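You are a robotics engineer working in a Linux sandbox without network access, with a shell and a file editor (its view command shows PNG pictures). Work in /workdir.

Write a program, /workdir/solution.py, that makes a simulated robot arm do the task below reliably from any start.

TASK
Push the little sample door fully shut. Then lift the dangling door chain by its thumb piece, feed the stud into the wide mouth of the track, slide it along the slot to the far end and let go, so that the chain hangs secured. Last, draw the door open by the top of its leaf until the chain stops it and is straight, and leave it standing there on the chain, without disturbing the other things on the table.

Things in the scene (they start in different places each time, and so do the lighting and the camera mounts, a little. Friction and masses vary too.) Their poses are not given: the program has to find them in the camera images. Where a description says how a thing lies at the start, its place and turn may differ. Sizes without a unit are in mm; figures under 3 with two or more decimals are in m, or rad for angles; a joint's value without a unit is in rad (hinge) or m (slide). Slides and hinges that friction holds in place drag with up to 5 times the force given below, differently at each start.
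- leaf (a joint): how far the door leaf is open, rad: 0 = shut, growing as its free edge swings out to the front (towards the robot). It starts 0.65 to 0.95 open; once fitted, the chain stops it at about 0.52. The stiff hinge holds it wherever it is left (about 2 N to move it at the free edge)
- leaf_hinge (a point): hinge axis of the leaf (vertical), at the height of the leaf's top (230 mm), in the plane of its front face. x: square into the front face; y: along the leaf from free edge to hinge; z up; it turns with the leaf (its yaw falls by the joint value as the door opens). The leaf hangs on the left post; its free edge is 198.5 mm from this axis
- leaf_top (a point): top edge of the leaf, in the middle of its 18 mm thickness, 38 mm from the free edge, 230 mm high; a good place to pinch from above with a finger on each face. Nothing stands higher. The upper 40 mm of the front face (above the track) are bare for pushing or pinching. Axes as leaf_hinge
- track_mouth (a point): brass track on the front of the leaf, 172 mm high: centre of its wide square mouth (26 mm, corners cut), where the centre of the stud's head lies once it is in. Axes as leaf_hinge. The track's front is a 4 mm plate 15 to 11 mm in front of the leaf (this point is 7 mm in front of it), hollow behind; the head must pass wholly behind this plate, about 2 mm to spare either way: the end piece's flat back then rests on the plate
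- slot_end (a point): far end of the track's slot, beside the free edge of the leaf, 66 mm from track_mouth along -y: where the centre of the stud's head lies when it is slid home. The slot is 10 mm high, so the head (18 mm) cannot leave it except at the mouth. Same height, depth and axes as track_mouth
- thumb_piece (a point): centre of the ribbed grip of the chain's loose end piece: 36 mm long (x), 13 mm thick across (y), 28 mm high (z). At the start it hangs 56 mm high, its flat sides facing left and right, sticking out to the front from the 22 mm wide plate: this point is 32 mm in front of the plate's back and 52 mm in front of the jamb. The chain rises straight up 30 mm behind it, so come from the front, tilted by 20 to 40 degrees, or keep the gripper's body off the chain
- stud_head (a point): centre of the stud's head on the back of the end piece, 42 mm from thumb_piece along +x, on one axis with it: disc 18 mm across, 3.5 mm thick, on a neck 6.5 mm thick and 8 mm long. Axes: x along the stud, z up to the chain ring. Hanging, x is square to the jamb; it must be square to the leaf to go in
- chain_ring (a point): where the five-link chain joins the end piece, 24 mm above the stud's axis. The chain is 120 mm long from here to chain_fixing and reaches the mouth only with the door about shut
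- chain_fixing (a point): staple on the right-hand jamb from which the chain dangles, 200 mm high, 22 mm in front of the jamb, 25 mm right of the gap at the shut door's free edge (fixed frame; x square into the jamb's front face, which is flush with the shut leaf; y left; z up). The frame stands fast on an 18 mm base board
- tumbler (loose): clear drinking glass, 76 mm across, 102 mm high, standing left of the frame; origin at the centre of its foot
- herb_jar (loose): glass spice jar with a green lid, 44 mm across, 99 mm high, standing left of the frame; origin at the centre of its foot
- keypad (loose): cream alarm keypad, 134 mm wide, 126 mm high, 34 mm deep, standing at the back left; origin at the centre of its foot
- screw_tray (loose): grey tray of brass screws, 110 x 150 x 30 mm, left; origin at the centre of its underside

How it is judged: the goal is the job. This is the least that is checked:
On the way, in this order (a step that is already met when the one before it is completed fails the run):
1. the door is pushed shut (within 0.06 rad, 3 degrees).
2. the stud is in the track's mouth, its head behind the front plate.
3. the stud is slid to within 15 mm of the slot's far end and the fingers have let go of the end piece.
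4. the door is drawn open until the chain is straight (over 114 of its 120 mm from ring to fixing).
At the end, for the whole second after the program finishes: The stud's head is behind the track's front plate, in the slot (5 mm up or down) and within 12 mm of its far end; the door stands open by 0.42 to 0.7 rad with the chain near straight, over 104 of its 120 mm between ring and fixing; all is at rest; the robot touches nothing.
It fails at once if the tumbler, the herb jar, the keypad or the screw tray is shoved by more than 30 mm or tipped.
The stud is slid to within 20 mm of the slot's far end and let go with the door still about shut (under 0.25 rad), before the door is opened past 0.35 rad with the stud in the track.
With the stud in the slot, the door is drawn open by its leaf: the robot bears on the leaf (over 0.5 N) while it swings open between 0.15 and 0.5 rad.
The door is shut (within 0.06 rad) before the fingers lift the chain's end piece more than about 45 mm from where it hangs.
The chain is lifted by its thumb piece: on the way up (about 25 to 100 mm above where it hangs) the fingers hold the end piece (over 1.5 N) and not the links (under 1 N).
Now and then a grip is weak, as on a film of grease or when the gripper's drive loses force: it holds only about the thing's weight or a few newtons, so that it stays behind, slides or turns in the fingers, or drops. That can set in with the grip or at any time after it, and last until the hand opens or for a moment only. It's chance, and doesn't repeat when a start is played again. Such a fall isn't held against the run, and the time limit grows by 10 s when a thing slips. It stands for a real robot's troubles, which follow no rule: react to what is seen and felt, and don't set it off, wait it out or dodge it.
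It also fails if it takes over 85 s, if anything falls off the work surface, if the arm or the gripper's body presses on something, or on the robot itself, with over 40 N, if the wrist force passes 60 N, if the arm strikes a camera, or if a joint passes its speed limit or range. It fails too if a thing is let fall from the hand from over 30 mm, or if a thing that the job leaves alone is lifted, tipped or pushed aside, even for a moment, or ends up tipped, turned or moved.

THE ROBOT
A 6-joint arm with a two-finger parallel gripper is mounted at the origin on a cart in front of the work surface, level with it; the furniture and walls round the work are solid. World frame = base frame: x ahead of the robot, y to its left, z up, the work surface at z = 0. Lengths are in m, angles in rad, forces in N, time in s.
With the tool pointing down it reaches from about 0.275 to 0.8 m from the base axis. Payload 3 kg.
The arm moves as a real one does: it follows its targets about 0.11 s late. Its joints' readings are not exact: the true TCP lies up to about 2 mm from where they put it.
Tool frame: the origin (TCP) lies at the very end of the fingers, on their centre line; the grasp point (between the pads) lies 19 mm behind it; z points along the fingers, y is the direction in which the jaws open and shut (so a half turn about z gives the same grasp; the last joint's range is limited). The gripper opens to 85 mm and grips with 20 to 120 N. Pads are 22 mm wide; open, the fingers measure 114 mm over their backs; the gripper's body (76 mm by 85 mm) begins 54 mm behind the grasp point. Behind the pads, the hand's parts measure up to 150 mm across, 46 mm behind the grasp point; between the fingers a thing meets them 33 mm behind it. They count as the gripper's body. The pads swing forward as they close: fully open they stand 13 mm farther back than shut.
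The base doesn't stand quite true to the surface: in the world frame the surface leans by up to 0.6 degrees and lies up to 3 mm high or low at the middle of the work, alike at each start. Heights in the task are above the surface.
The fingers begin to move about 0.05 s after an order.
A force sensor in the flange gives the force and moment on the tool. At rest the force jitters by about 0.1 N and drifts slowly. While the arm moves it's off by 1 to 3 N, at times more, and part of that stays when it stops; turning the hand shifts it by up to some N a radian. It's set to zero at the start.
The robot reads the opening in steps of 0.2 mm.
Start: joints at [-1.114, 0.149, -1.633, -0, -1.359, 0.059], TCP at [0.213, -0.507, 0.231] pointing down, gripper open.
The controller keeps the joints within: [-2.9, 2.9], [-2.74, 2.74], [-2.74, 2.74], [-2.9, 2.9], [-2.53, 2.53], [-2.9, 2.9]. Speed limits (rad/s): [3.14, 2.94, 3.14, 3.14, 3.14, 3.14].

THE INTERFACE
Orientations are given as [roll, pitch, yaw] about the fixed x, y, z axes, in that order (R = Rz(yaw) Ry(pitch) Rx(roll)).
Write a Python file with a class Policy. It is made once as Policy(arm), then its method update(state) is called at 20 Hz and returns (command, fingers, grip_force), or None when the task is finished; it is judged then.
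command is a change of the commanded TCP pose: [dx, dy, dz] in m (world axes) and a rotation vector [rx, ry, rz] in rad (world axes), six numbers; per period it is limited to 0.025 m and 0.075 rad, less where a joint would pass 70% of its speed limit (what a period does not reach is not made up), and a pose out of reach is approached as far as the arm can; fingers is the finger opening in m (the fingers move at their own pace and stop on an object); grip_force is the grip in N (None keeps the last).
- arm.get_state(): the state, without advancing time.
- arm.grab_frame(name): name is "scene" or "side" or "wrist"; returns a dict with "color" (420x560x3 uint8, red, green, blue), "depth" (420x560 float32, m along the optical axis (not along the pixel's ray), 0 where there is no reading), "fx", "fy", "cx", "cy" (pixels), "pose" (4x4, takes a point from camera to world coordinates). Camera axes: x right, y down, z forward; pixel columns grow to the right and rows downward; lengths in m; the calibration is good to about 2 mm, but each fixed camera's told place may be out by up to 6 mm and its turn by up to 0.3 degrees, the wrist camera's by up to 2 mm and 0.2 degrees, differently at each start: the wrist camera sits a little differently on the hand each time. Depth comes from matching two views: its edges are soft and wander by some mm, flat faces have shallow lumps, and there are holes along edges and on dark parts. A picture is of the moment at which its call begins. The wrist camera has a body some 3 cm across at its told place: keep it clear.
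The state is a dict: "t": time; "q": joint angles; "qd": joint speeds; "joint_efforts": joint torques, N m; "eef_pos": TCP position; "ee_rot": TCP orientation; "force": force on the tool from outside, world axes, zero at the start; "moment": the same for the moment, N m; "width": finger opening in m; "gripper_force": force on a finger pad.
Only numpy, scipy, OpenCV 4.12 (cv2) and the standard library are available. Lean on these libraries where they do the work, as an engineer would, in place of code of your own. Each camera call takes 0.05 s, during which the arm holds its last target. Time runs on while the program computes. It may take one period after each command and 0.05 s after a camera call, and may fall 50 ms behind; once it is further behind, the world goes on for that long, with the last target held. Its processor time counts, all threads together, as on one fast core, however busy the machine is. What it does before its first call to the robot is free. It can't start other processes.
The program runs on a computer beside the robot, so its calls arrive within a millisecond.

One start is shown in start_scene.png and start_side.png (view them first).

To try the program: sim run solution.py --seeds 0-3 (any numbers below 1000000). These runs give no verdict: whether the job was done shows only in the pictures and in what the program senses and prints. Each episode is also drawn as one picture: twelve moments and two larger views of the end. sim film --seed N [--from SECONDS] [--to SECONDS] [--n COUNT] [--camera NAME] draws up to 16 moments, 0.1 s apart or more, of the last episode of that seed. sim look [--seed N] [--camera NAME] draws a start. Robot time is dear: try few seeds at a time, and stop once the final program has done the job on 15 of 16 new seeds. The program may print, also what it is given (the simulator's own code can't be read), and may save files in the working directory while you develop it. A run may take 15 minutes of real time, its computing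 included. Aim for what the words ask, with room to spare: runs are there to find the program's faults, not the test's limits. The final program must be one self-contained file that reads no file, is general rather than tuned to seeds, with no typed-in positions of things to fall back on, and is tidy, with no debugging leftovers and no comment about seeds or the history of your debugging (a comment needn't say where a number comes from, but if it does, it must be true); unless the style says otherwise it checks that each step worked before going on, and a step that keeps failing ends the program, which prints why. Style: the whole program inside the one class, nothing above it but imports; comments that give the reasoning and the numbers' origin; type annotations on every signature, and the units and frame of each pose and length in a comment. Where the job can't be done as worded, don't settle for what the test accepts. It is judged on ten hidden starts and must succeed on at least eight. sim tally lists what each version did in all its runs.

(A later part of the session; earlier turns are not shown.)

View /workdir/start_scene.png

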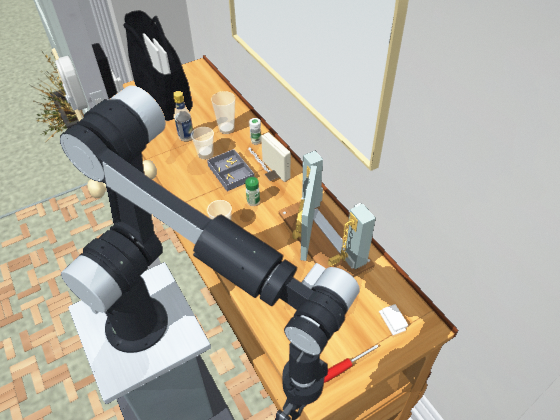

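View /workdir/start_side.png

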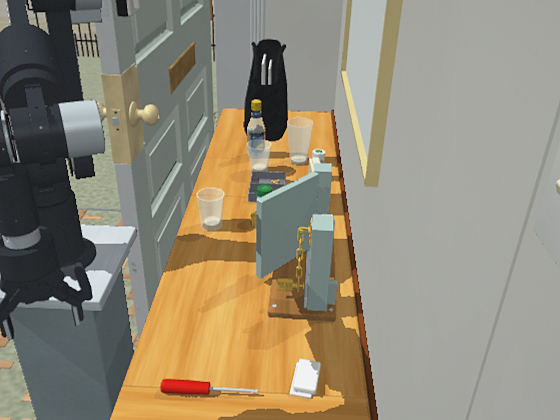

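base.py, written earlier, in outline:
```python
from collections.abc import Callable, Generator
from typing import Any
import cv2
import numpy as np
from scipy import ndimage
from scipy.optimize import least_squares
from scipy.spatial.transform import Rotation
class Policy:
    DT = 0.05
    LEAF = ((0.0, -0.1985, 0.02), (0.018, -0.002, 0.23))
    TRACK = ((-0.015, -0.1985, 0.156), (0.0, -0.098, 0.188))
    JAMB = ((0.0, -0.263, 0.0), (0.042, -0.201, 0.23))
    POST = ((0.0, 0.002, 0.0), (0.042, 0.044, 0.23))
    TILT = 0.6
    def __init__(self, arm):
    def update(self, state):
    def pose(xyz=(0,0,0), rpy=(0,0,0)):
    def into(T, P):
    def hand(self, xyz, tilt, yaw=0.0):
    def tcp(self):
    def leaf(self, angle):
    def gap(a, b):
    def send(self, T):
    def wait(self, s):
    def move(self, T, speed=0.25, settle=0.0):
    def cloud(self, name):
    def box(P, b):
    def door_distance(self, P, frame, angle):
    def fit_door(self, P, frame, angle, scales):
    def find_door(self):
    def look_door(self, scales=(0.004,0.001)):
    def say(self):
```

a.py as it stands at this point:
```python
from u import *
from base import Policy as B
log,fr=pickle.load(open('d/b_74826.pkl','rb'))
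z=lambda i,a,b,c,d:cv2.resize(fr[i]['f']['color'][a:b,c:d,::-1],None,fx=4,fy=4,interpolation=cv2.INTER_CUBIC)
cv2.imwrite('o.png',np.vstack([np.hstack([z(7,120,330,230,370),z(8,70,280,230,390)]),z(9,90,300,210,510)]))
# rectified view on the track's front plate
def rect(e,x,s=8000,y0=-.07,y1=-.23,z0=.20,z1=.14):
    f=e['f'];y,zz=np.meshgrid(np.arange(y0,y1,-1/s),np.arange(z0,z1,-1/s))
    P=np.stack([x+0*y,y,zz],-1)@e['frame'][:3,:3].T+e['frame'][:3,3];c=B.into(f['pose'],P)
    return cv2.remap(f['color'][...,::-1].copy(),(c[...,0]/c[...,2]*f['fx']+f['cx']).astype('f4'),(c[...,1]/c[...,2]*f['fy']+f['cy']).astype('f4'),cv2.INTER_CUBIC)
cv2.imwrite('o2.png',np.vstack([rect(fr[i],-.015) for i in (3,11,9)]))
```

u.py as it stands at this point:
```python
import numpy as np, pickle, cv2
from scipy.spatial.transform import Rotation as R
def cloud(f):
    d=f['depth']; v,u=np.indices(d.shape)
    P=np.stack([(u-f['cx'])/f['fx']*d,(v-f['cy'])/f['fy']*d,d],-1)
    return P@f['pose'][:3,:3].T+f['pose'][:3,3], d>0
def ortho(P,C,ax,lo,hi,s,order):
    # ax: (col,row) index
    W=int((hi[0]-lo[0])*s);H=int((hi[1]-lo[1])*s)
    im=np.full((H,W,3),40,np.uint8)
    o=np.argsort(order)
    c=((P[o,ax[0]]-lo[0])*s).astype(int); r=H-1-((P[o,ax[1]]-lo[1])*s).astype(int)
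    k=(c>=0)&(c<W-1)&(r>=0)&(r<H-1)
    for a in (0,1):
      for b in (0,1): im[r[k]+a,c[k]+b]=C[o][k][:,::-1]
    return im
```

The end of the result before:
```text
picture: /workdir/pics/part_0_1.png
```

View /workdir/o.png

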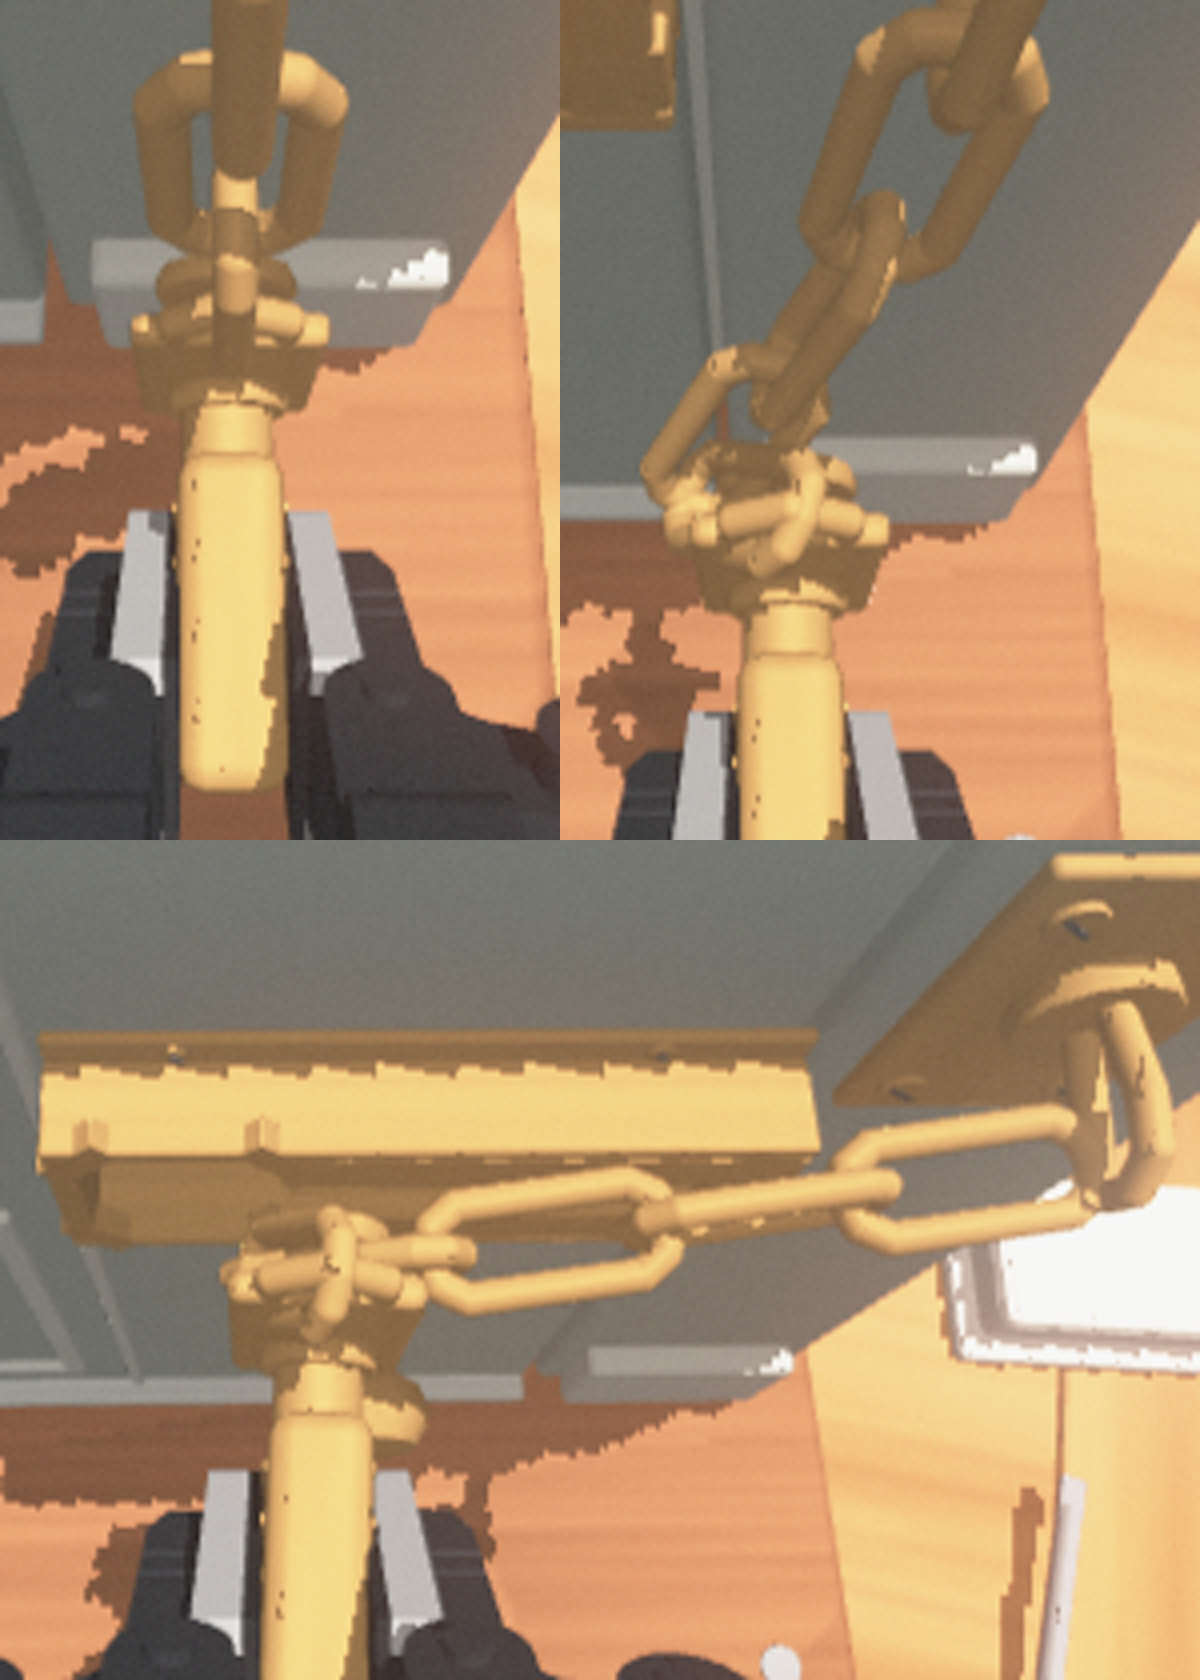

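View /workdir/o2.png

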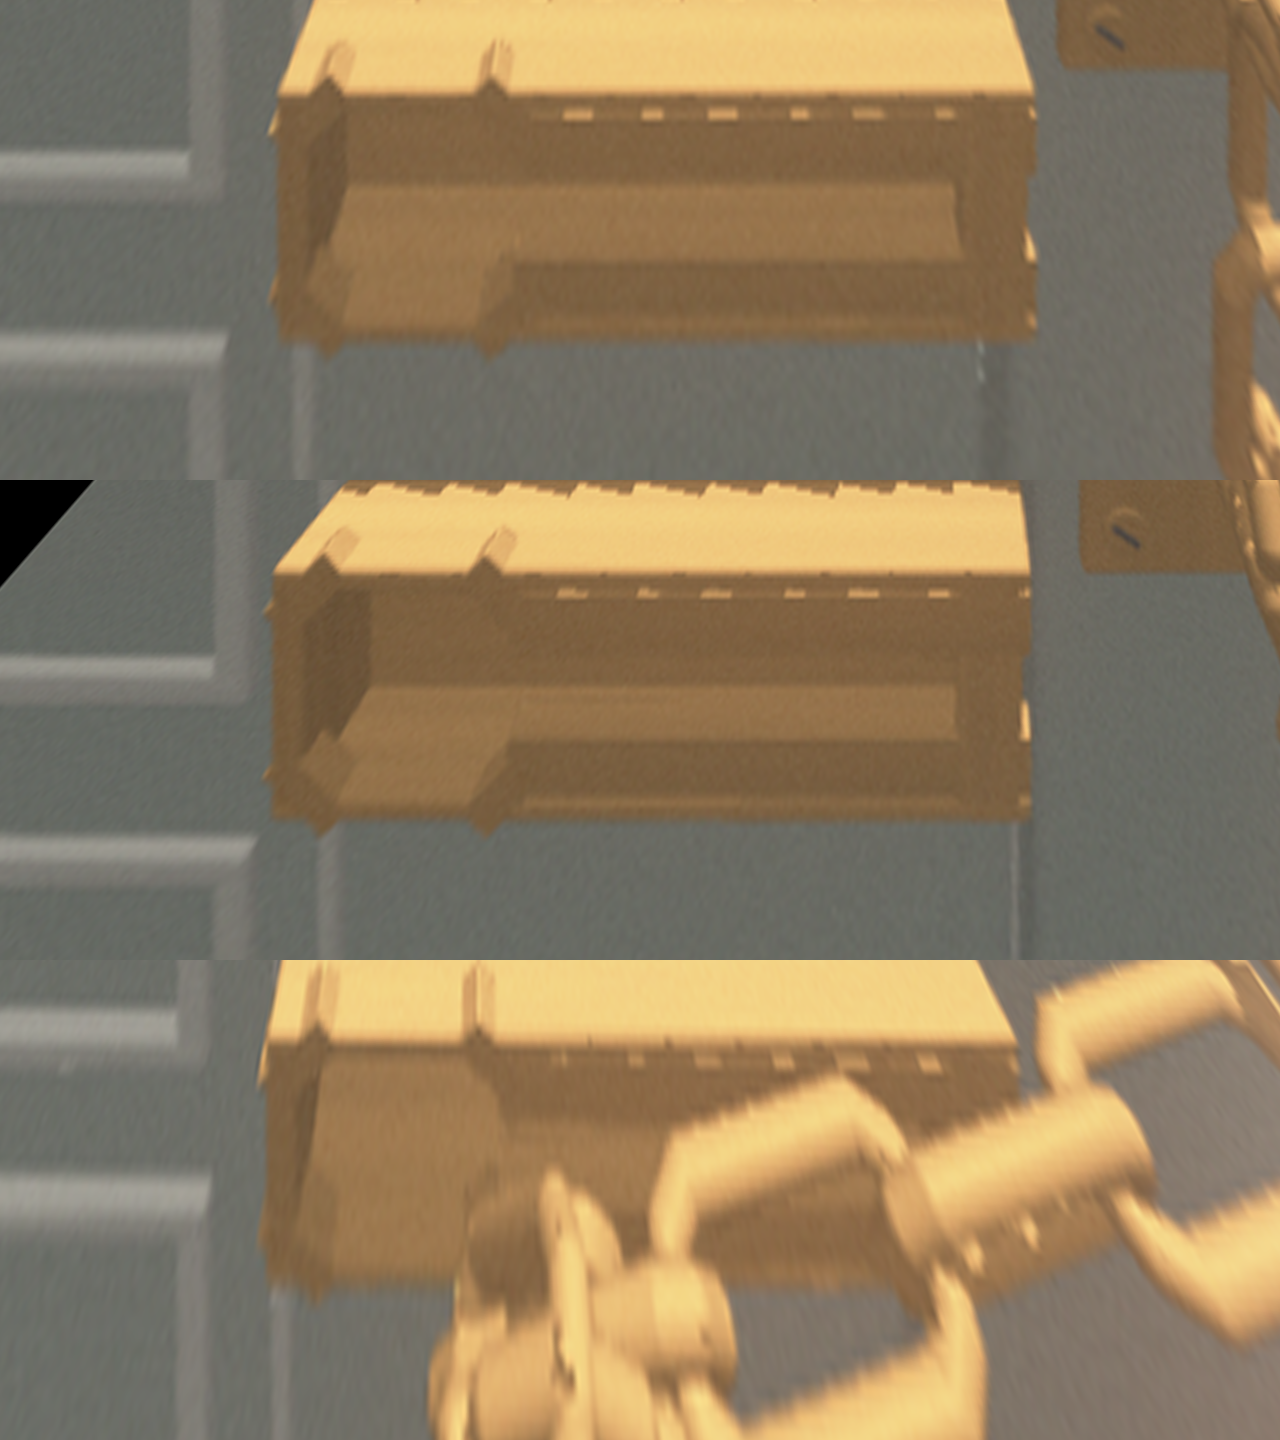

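```bash
cd /workdir; cat > a.py <<'E'
from u import *
from base import Policy as B
log,fr=pickle.load(open('d/b_74826.pkl','rb'))
ims=[]
for i,c in ((3,(-.226,.056)),(5,(-.226,.056)),(7,(-.226,.056)),(9,(-.135,.18))):
    e=fr[i];P,m=cloud(e['f']);C=e['f']['color'][m];p=B.into(e['frame'],P[m])
    k=(np.abs(p[:,1]-c[0])<.014)
    a=ortho(p[k],C[k],(0,2),(-.09,c[1]-.03),(.01,c[1]+.05),6000,-np.abs(p[k,1]-c[0]))
    k=(np.abs(p[:,2]-c[1]-.005)<.025)
    b=ortho(p[k],C[k],(0,1),(-.09,c[0]-.03),(.01,c[0]+.03),6000,p[k,2])
    k=(np.abs(p[:,1]+.16)<.03)
    d=ortho(p[k],C[k],(0,2),(-.09,.07),(.01,.2),6000,-np.abs(p[k,1]+.16))
    k=(np.abs(p[:,2]-.1)<.03)
    g=ortho(p[k],C[k],(0,1),(-.09,-.2),(.01,-.12),6000,p[k,2])
    im=np.vstack([x[:,:598] for x in (a,b,d,g)]); im[:,::60]=90; im[::60]=90; ims.append(im)
cv2.imwrite('o.png',np.hstack(ims))
E
python3 a.py
```

View /workdir/o.png

```text
Traceback (most recent call last):
  File "/workdir/a.py", line 16, in <module>
    cv2.imwrite('o.png',np.hstack(ims))
                        ~~~~~~~~~^^^^^
ValueError: all the input array dimensions except for the concatenation axis must match exactly, but along dimension 0, the array at index 0 has size 2100 and the array at index 3 has size 2099
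```

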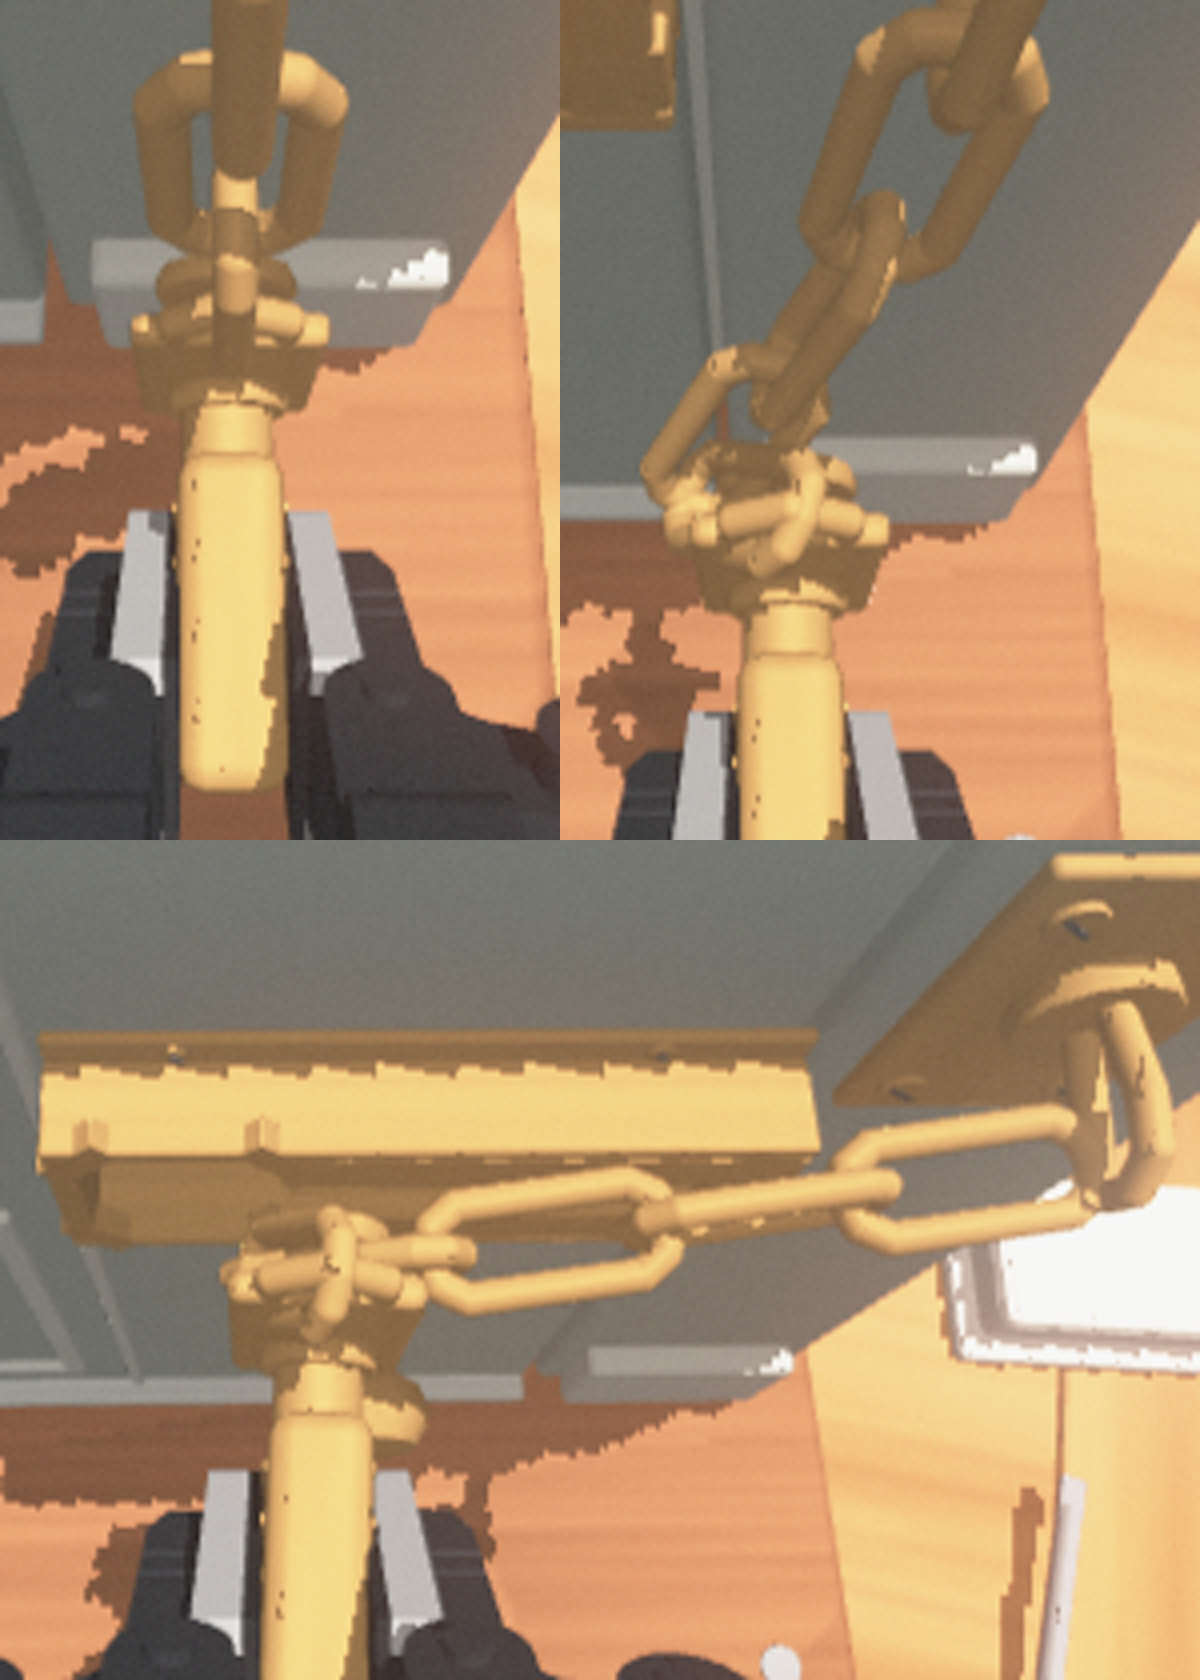

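```bash
cd /workdir; sed -i 's/W=int((hi\[0\]-lo\[0\])\*s);H=int((hi\[1\]-lo\[1\])\*s)/W=round((hi[0]-lo[0])*s);H=round((hi[1]-lo[1])*s)/' u.py; python3 a.py
```

View /workdir/o.png

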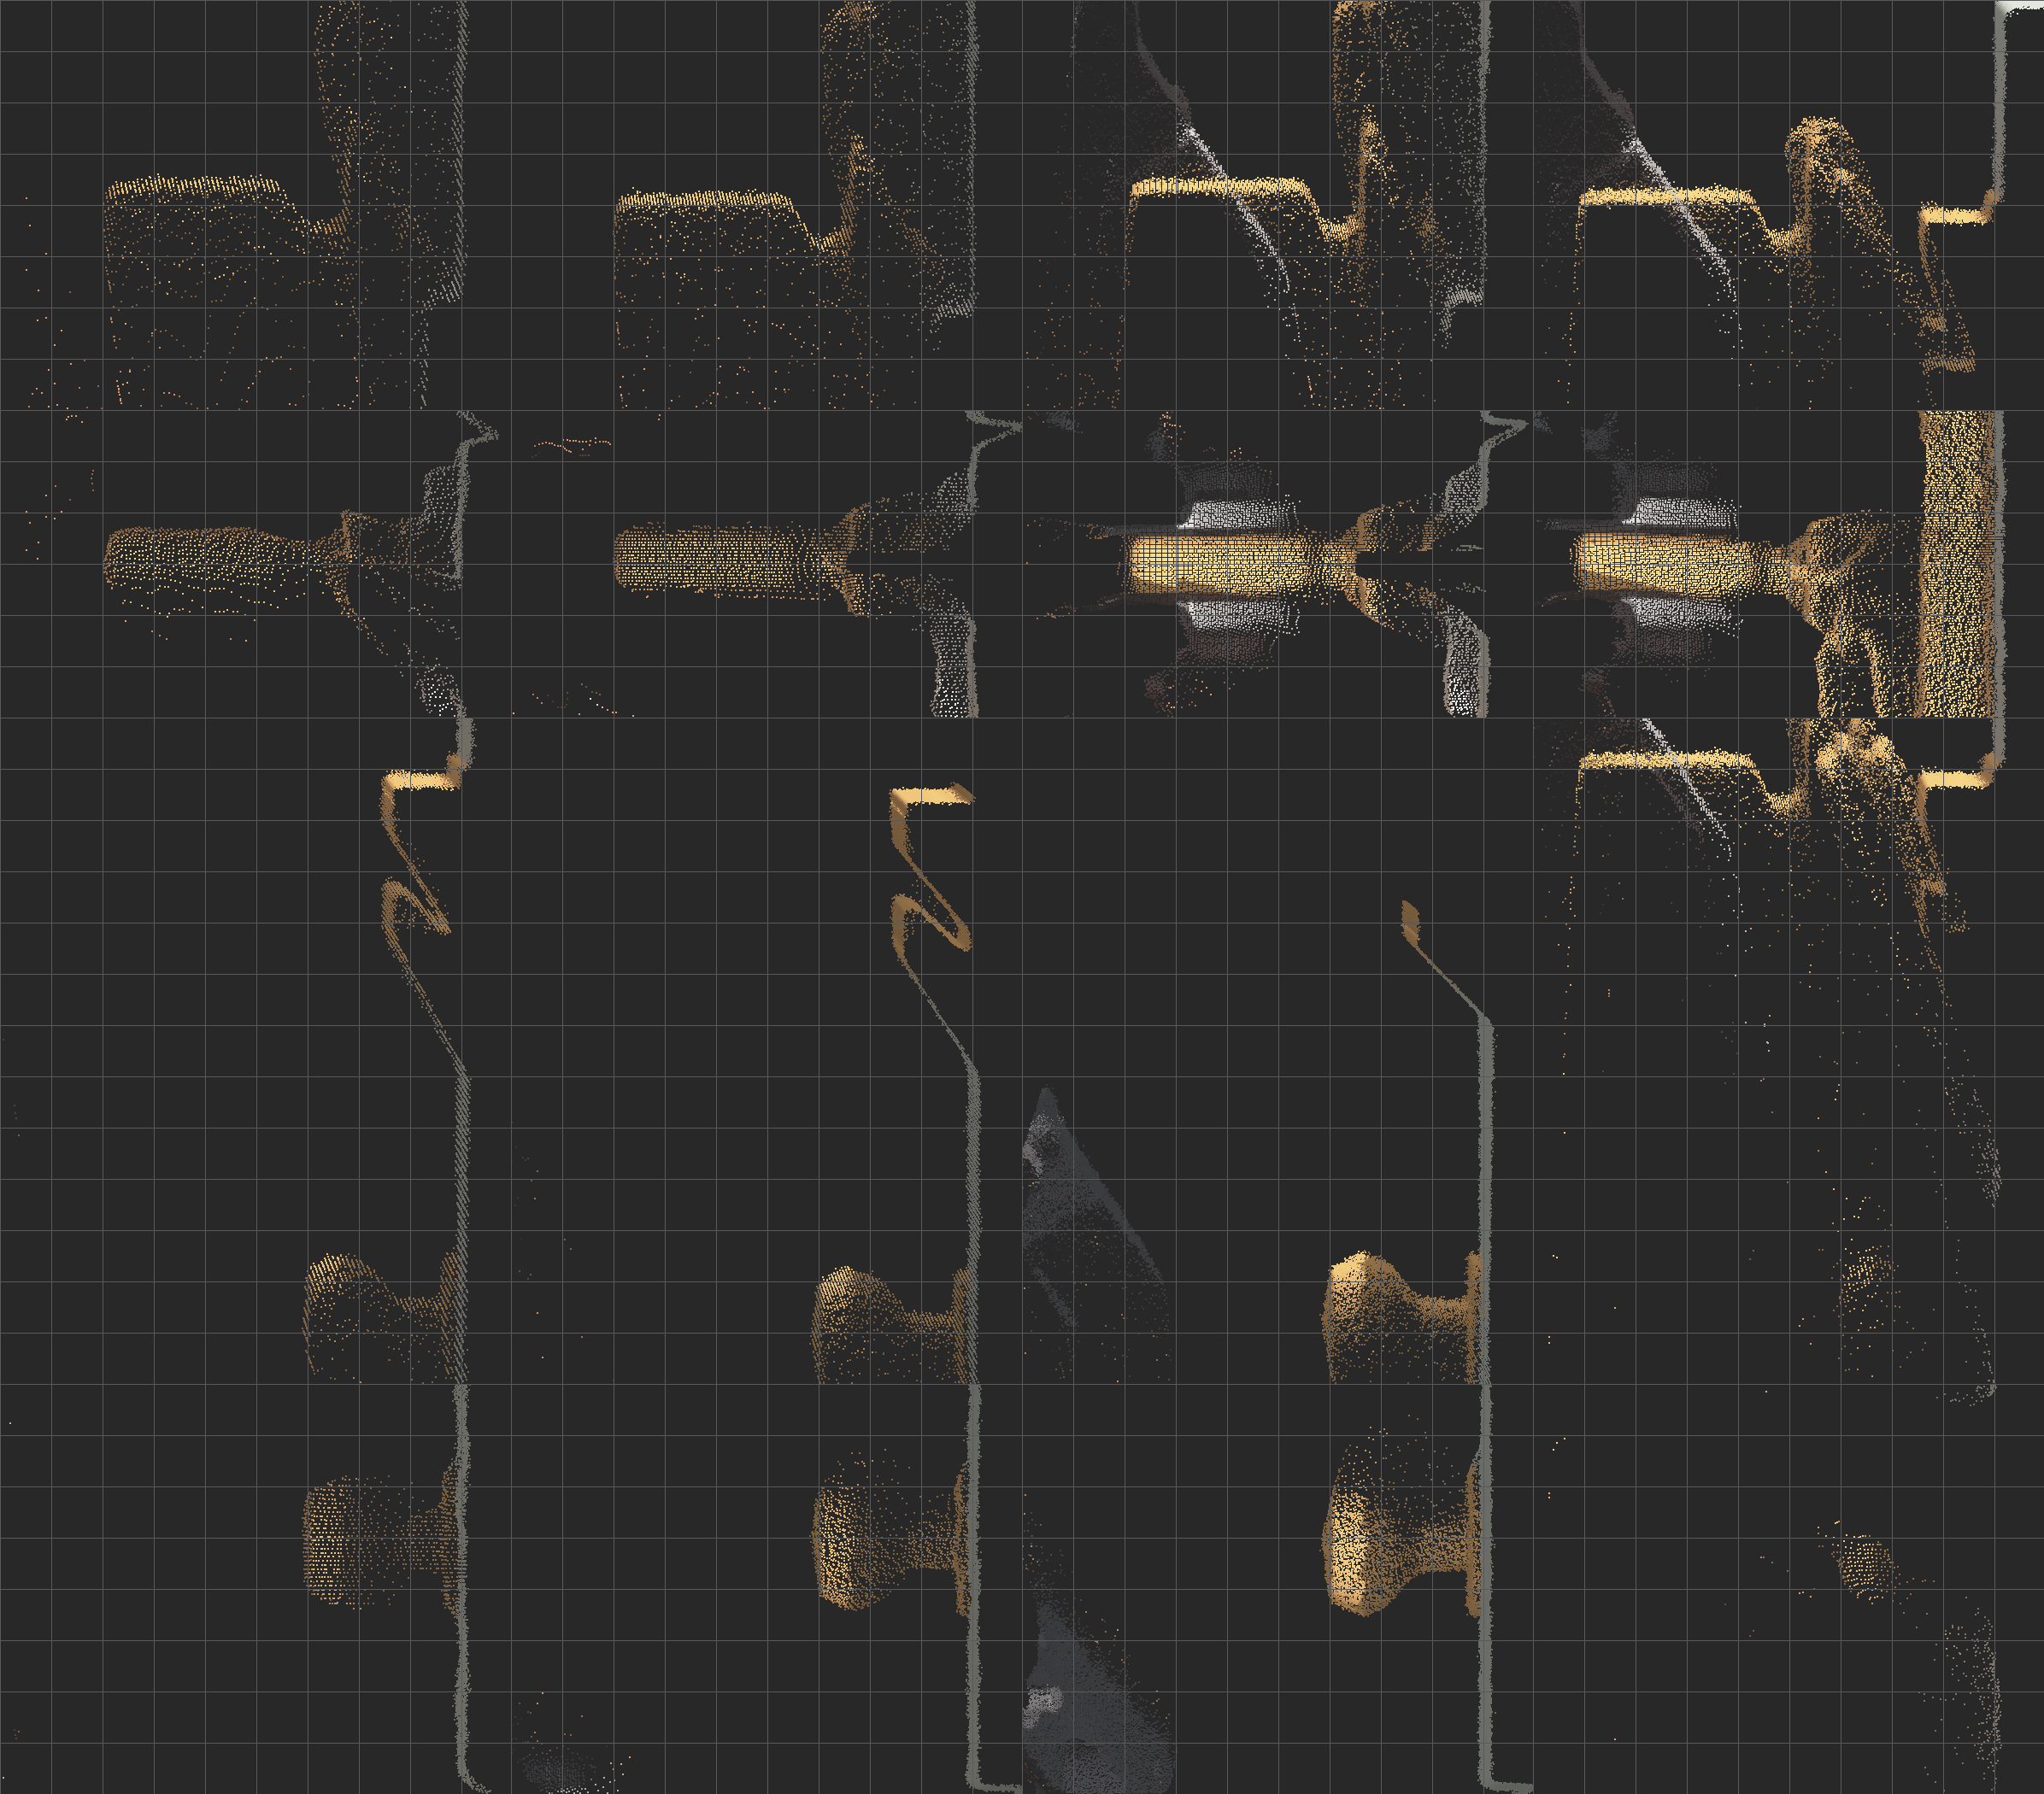

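```bash
cd /workdir; cat > solution.py <<'E'
from collections.abc import Generator
from typing import Any

import numpy as np
from scipy import ndimage
from scipy.optimize import least_squares
from scipy.spatial.transform import Rotation


class Policy:
    """Shuts the sample door, fits its chain and draws the door open on the chain.

    The job is one generator (job) that yields a command per control period. The door
    and the chain's end piece are found by fitting box models to depth points, and
    every contact is made by feel. Units are m, rad, N and s. Poses are 4x4 matrices.

    Frames:
      world  the robot's base frame.
      door   fixed to the door frame: origin on the hinge axis at table height, x into
             the shut door, y to the left, z up.
      leaf   the door frame turned with the leaf; the two agree when it is shut.
      piece  the chain's end piece: origin at the thumb piece's centre, x along the
             stud, z up to the ring.
      tool   origin at the TCP, z along the fingers, y across the jaws.
    """

    # A stage yields (command, fingers, grip force); some return whether they worked.
    Stage = Generator[tuple[np.ndarray, float, float], None, None]
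    Trial = Generator[tuple[np.ndarray, float, float], None, bool]
    Search = Generator[tuple[np.ndarray, float, float], None, np.ndarray | None]

    DT = 0.05  # s, control period

    # The door as boxes (low corner, high corner), m. The leaf's sizes and the track's
    # depth are the task's; the other sizes were measured in wrist camera pictures.
    LEAF = ((0.0, -0.1985, 0.02), (0.018, -0.002, 0.23))  # leaf frame
    TRACK = ((-0.015, -0.1992, 0.1565), (0.0, -0.1045, 0.1875))  # leaf frame
    JAMB = ((0.0, -0.262, 0.0), (0.042, -0.201, 0.23))  # door frame
    POST = ((0.0, 0.002, 0.0), (0.042, 0.044, 0.23))  # door frame

    # Points, m. The mouth's distance from the hinge was measured with the wrist
    # camera; all the rest follows from the task's figures.
    MOUTH = np.array([-0.007, -0.121, 0.172])  # leaf frame, stud head when in
    SLOT_END = MOUTH - (0.0, 0.066, 0.0)  # leaf frame, stud head when home
    FIXING = np.array([-0.022, -0.225, 0.200])  # door frame
    HEAD = np.array([0.042, 0.0, 0.0])  # piece frame
    RING = np.array([0.030, 0.0, 0.024])  # piece frame
    CHAIN = 0.120  # m, ring to fixing when straight

    # The hand leans this far (rad) from the vertical to hold the end piece. Less brings
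    # the wrist camera up to the chain; more straightens the wrist into its singularity.
    TILT = 0.58
    # The thumb piece's centre in the tool frame, m: 2 mm short of the grasp point and
    # 3 mm towards the camera, which keeps the finger tips 10 mm off the end plate.
    GRASP = np.array([0.003, 0.0, -0.017])

    def __init__(self, arm: Any) -> None:
        self.arm = arm
        self.state: dict[str, Any] = {}
        self.target = np.eye(4)  # commanded TCP pose, world frame
        self.fingers = 0.085  # commanded opening, m
        self.grip = 60.0  # N
        self.frame = np.eye(4)  # door frame's pose, world frame
        self.angle = 0.0  # the leaf's opening, rad
        self.held = np.eye(4)  # end piece's pose in the tool frame while it is held
        self.steps = self.job()

    def update(self, state: dict[str, Any]) -> tuple[np.ndarray, float, float] | None:
        self.state = state
        try:
            return next(self.steps, None)
        except RuntimeError as reason:
            print(f"Stopped at {state['t']:.1f} s: {reason}")
            return None

    def report(self, text: str) -> None:
        print(f"{self.state['t']:5.1f} s  {text}")

    # ---------------------------------------------------------------- geometry

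    @staticmethod
    def pose(xyz: Any = (0, 0, 0), rpy: Any = (0, 0, 0)) -> np.ndarray:
        """Pose from a position (m) and roll, pitch, yaw (rad) in the same frame."""
        result = np.eye(4)
        result[:3, :3] = Rotation.from_euler("xyz", rpy).as_matrix()
        result[:3, 3] = xyz
        return result

    @staticmethod
    def out_of(frame: np.ndarray, points: np.ndarray) -> np.ndarray:
        """Points (m) given in a frame, expressed in that frame's parent."""
        return points @ frame[:3, :3].T + frame[:3, 3]

    @staticmethod
    def into(frame: np.ndarray, points: np.ndarray) -> np.ndarray:
        """Points (m) given in a frame's parent, expressed in the frame."""
        return (points - frame[:3, 3]) @ frame[:3, :3]

    @staticmethod
    def gap(start: np.ndarray, end: np.ndarray) -> np.ndarray:
        """Shift (m) and rotation vector (rad) between two poses, in their parent's axes."""
        turn = Rotation.from_matrix(end[:3, :3] @ start[:3, :3].T)
        return np.r_[end[:3, 3] - start[:3, 3], turn.as_rotvec()]

    @staticmethod
    def shifted(pose: np.ndarray, shift: np.ndarray) -> np.ndarray:
        """The pose moved by a shift (m) along its parent's axes."""
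        result = pose.copy()
        result[:3, 3] += shift
        return result

    @staticmethod
    def box_distance(points: np.ndarray, box: Any) -> np.ndarray:
        """Signed distance (m) of points from a box given in the same frame."""
        low, high = np.array(box)
        excess = np.abs(points - (low + high) / 2) - (high - low) / 2
        return np.linalg.norm(np.maximum(excess, 0), axis=1) + np.minimum(excess.max(axis=1), 0)

    def hand(self, xyz: Any, tilt: float, yaw: float = 0.0) -> np.ndarray:
        """TCP pose at xyz (m, any upright frame), pointing down and tilt (rad) ahead."""
        return self.pose(xyz, (np.pi, -tilt, yaw))

    def tcp(self) -> np.ndarray:
        """Measured TCP pose, world frame."""
        return self.pose(self.state["eef_pos"], self.state["ee_rot"])

    def leaf(self, angle: float) -> np.ndarray:
        """The leaf's pose, world frame, at an opening (rad)."""
        return self.frame @ self.pose(rpy=(0, 0, -angle))

    def head_of(self, piece: np.ndarray) -> np.ndarray:
        """The stud's head (m, leaf frame) for an end piece pose in the world frame."""
        return self.into(self.leaf(self.angle), self.out_of(piece, self.HEAD))

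    def ring_of(self, piece: np.ndarray) -> np.ndarray:
        """The chain ring (m, door frame) for an end piece pose in the world frame."""
        return self.into(self.frame, self.out_of(piece, self.RING))

    def in_track(self, piece: np.ndarray) -> bool:
        """Whether the stud of an end piece (world pose) is behind the track's plate."""
        # A head that lies against the outside of the plate is 10 mm short of its depth.
        depth, _, height = self.head_of(piece) - self.MOUTH
        return bool(depth > -0.004 and abs(height) < 0.007)

    def is_home(self, piece: np.ndarray) -> bool:
        """Whether the stud of an end piece (world pose) is at the slot's far end."""
        return self.in_track(piece) and bool(self.head_of(piece)[1] < self.SLOT_END[1] + 0.007)

    # -------------------------------------------------------------- perception

    def cloud(self, camera: str) -> tuple[np.ndarray, np.ndarray]:
        """A camera's depth points (m, world frame), and which of them may be brass."""
        view = self.arm.grab_frame(camera)
        row, col = np.nonzero(view["depth"])
        rays = np.c_[(col - view["cx"]) / view["fx"], (row - view["cy"]) / view["fy"], np.ones(len(row))]
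        red, _, blue = view["color"][row, col].T.astype(float)
        # Brass has about half as much blue as red, lit or shaded; paint and fingers are grey.
        return self.out_of(view["pose"], rays * view["depth"][row, col, None]), blue < 0.78 * red

    def door_distance(self, points: np.ndarray, frame: np.ndarray, angle: float) -> np.ndarray:
        """Signed distance (m) of world points from a door at this world pose and opening."""
        fixed = self.into(frame, points)
        turned = self.into(self.pose(rpy=(0, 0, -angle)), fixed)
        return np.minimum.reduce([self.box_distance(turned, self.LEAF), self.box_distance(turned, self.TRACK),
                                  self.box_distance(fixed, self.JAMB), self.box_distance(fixed, self.POST)])

    def fit_door(self, points: np.ndarray, frame: np.ndarray, angle: float,
                 scales: tuple[float, ...]) -> tuple[np.ndarray, float, int]:
        """Refines a door's world pose and opening on world points, at each tolerance (m)
        in turn. Also returns how many of the points lie on the result."""
        # Below 0.1 m there are the knob, the plinths and the clutter, none of them modelled.
        points = points[points[:, 2] > 0.1]
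        points = points[:: 1 + len(points) // 20000]

        def residuals(change: np.ndarray, near: np.ndarray, scale: float) -> np.ndarray:
            moved = frame @ self.pose(change[:3], (0, 0, change[3]))
            # The weak second term holds whatever this view cannot tell.
            return np.r_[self.door_distance(near, moved, angle + change[4]) / scale, 50 * change]

        for scale in scales:
            near = points[np.abs(self.door_distance(points, frame, angle)) < 4 * scale]
            change = least_squares(residuals, np.zeros(5), args=(near[:: 1 + len(near) // 2500], scale),
                                   loss="cauchy", x_scale=[0.001] * 3 + [0.01] * 2, max_nfev=12).x
            frame, angle = frame @ self.pose(change[:3], (0, 0, change[3])), angle + change[4]
        return frame, angle, int(np.sum(np.abs(self.door_distance(points, frame, angle)) < scales[-1]))

    def find_door(self) -> None:
        """First fix of the door, good to about 0.01 m, from the two fixed cameras."""
        points = np.vstack([self.cloud(camera)[0] for camera in ("side", "scene")])
        reach, cell = 0.85, 0.01  # m: half the side of a height map about the base, and its grid
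        points = points[(points[:, 2] > 0.15) & (points[:, 2] < 0.40) & (np.hypot(*points[:, :2].T) < reach)]
        cells = tuple(((points[:, :2] + reach) / cell).astype(int).T)
        top, count = np.zeros((2, 171, 171))
        np.maximum.at(top, cells, points[:, 2])
        np.add.at(count, cells, 1)
        # The leaf is the largest patch about 0.23 m high that is no part of something taller.
        level = (top > 0.215) & (count >= 4) & (ndimage.maximum_filter(top, 5) < 0.255)
        labels, patches = ndimage.label(level, np.ones((3, 3)))
        if not patches:
            raise RuntimeError("the fixed cameras show no door")
        plan = points[labels[cells] == 1 + np.argmax(np.bincount(labels[level])[1:]), :2]
        centre = plan.mean(axis=0)
        along = np.linalg.svd(plan - centre, full_matrices=False)[2][0]
        along *= np.sign(along.sum())  # from the free edge the hinge lies away and to the left
        hinge = centre + along * (np.percentile((plan - centre) @ along, 1) - self.LEAF[0][1])
        yaw = np.arctan2(-along[0], along[1])
        points = points[np.linalg.norm(points[:, :2] - hinge, axis=1) < 0.3]
        # The two guesses cover the task's range of openings, 0.65 to 0.95 rad.
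        fits = [self.fit_door(points, self.pose((*hinge, 0), (0, 0, yaw + guess)), guess, (0.012, 0.004))
                for guess in (0.72, 0.88)]
        self.frame, self.angle, _ = fits[int(np.argmax([fit[2] for fit in fits]))]

    def see_door(self, points: np.ndarray, scales: tuple[float, ...] = (0.003, 0.001)) -> None:
        """Updates the door's pose and opening from wrist camera points (m, world frame)."""
        self.frame, self.angle, support = self.fit_door(points, self.frame, self.angle, scales)
        if support < 500:
            raise RuntimeError("the wrist camera does not show the door where it should be")

    def piece_distance(self, points: np.ndarray) -> np.ndarray:
        """Signed distance (m) of points in the piece frame from the end piece."""
        # The task's 36 x 13 x 28 mm grip with 3 mm round edges, then, as the wrist camera
        # shows them, a round collar and the plate.
        thumb = self.box_distance(points, ((-0.015, -0.0035, -0.011), (0.015, 0.0035, 0.011))) - 0.003
        collar = np.maximum(np.hypot(points[:, 1], points[:, 2]) - 0.0055, np.abs(points[:, 0] - 0.023) - 0.007)
        plate = self.box_distance(points, ((0.029, -0.011, -0.010), (0.032, 0.011, 0.020)))
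        return np.minimum.reduce([thumb, collar, plate])

    def fit_piece(self, points: np.ndarray, guesses: list[np.ndarray], in_hand: bool = False) -> np.ndarray | None:
        """The end piece's world pose from brass world points, starting from each guess
        (world pose) until one fits; None if none does."""
        # The narrow top shows roll badly, so a prior holds it. Flat pads also fix the yaw.
        prior = np.array([20, 20, 20, 200, 1, 200 if in_hand else 1])

        def residuals(change: np.ndarray, near: np.ndarray, scale: float) -> np.ndarray:
            return self.piece_distance(self.into(self.pose(change[:3], change[3:]), near)) / scale

        for piece in guesses:
            around = points[np.linalg.norm(points - piece[:3, 3], axis=1) < 0.055]
            around = around[self.door_distance(around, self.frame, self.angle) > 0.004]
            for scale in (0.004, 0.0015, 0.0007):
                near = self.into(piece, around)
                # The links crowd the plate's top and back, so those parts are left out.
                near = near[(np.abs(self.piece_distance(near)) < 3 * scale) & (near[:, 0] < 0.030)]
                near = near[:: 1 + len(near) // 600]
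                if len(near) < 40:
                    break
                change = least_squares(self._r, np.zeros(6), args=(residuals, near, scale, prior),
                                       x_scale=[0.001] * 3 + [0.03] * 3, max_nfev=12).x
                piece = piece @ self.pose(change[:3], change[3:])
            else:
                # A true fit has points all along the grip's top and none beyond its free end.
                x, y, z = self.into(piece, around).T
                on_top = (np.abs(z - 0.0137) < 0.0015) & (np.abs(y) < 0.004)
                counts = np.histogram(x[on_top], 6, (-0.015, 0.015))[0]
                if counts.min() >= max(5, 0.4 * counts.mean()) and np.sum(on_top & (x < -0.021)) < counts.min():
                    return piece
        return None

    @staticmethod
    def _r(c, f, near, scale, prior):
        r = f(c, near, scale)
        return np.r_[np.sign(r) * np.sqrt(np.log1p(r * r)), prior * c]
E
cat > a.py <<'E'
from u import *
import time
from solution import Policy as B
B.job=lambda s:None
log,fr=pickle.load(open('d/b_74826.pkl','rb'))
class A:
    def grab_frame(s,n): return s.e['f']
a=A();p=B(a)
for i in (3,4,5,6,7,8,9,11,12,13,14,15):
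    e=a.e=fr[i];p.frame=fr[5]['frame'];p.angle=0;p.state=e['st']
    t=time.time();P,b=p.cloud('wrist');t1=time.time();p.see_door(P);t2=time.time()
    if i in(7,8,9): g=p.tcp()@p.pose(p.GRASP)@np.linalg.inv(p.hand((0,0,0),.6));gs=[g]
    else: gs=[p.frame@p.pose((-.022,-.225,.056),(0,0,y))@p.pose((-.03,0,0)) for y in (0,-.5,.5,-1,1,-1.5)]
    r=p.fit_piece(P[b],gs,i in (7,8,9));t3=time.time()
    print(i,(p.gap(fr[5]['frame'],p.frame)*1000).round(1),round(p.angle,4),np.round([t1-t,t2-t1,t3-t2],3),end=' ')
    if r is None: print(None);continue
    l=np.linalg.inv(p.frame)@r;h=np.linalg.inv(p.tcp())@r
    print((l[:3,3]*1000).round(1),R.from_matrix(l[:3,:3]).as_euler('xyz').round(3),(h[:3,3]*1000).round(1))
E
python3 a.py
```

```text
3 [-0.1  0.1 -2.3  0.   0.  -1.1] -0.0044 [0.033 0.105 0.051] [ -51.2 -225.3   55.5] [-0.003 -0.035  0.006] [-19.4  65.8 113.3]
4 [ 0.2 -0.2 -0.5  0.   0.  -0.2] -0.0 [0.031 0.077 0.049] [ -52.1 -224.7   53.6] [ 0.001 -0.053  0.011] [ 27.6 104.7  97.8]
5 [-0.3 -0.4 -2.6  0.   0.   1.5] -0.0026 [0.018 0.09  0.046] [ -52.4 -225.    55.8] [ 0.001 -0.035  0.006] [-8.2 -1.5 52.1]
6 [  0.4  -0.4 -11.2   0.    0.   -0.1] -0.0007 [0.02  0.092 0.059] [ -53.  -225.1   64. ] [ 0.    -0.011  0.006] [  0.4  -1.1 -16.2]
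7 [  0.2  -0.5 -10.6   0.    0.    0.6] -0.0009 [0.008 0.1   0.05 ] [ -52.9 -226.2   63.4] [ 0.    -0.013  0.003] [  0.4   0.  -16.1]
8 [-0.3 -0.8 -2.7  0.   0.   3.1] -0.0027 [0.01  0.108 0.052] [ -73.2 -209.9  104. ] [-0.001 -0.014 -0.002] [  0.   -0.2 -16.3]
9 [ 0.1  0.  -3.4  0.   0.  -2.5] -0.0062 [0.01  0.103 0.047] [ -65.4 -136.4  178.2] [-0.017 -0.032 -0.014] [  0.4   0.7 -16.1]
11 [ 0.  -1.  -2.3  0.   0.   1. ] -0.0015 [0.01  0.067 0.07 ] [ -44.9 -274.6   63.4] [ 0.058 -0.239 -0.38 ] [ 5.4 85.1 82.7]
12 [ 0.2 -2.6 -2.4  0.   0.   1.7] -0.0017 [0.016 0.128 0.088] [ -45.  -252.4   56.1] [ 0.021 -0.302 -0.574] [ 3.3 54.4 92.1]
13 [ 0.2 -2.6 -2.4  0.   0.   1.7] -0.0018 [0.01  0.126 0.267] [ -24.2 -207.4   53.4] [-0.006 -0.118 -1.697] [ 19.6   9.4 105.6]
14 [-0.1 -1.2 -2.3  0.   0.   1.9] -0.0018 [0.009 0.088 0.084] [ -57.7 -201.    59.1] [-0.001  0.063 -0.576] [-4.9  1.6 82. ]
15 [ 0.4 -2.7 -2.3  0.   0.   1.4] -0.0016 [0.009 0.099 0.047] [ -58.3 -213.7   57.7] [0.007 0.012 0.196] [-6.1 15.9 82.7]
```

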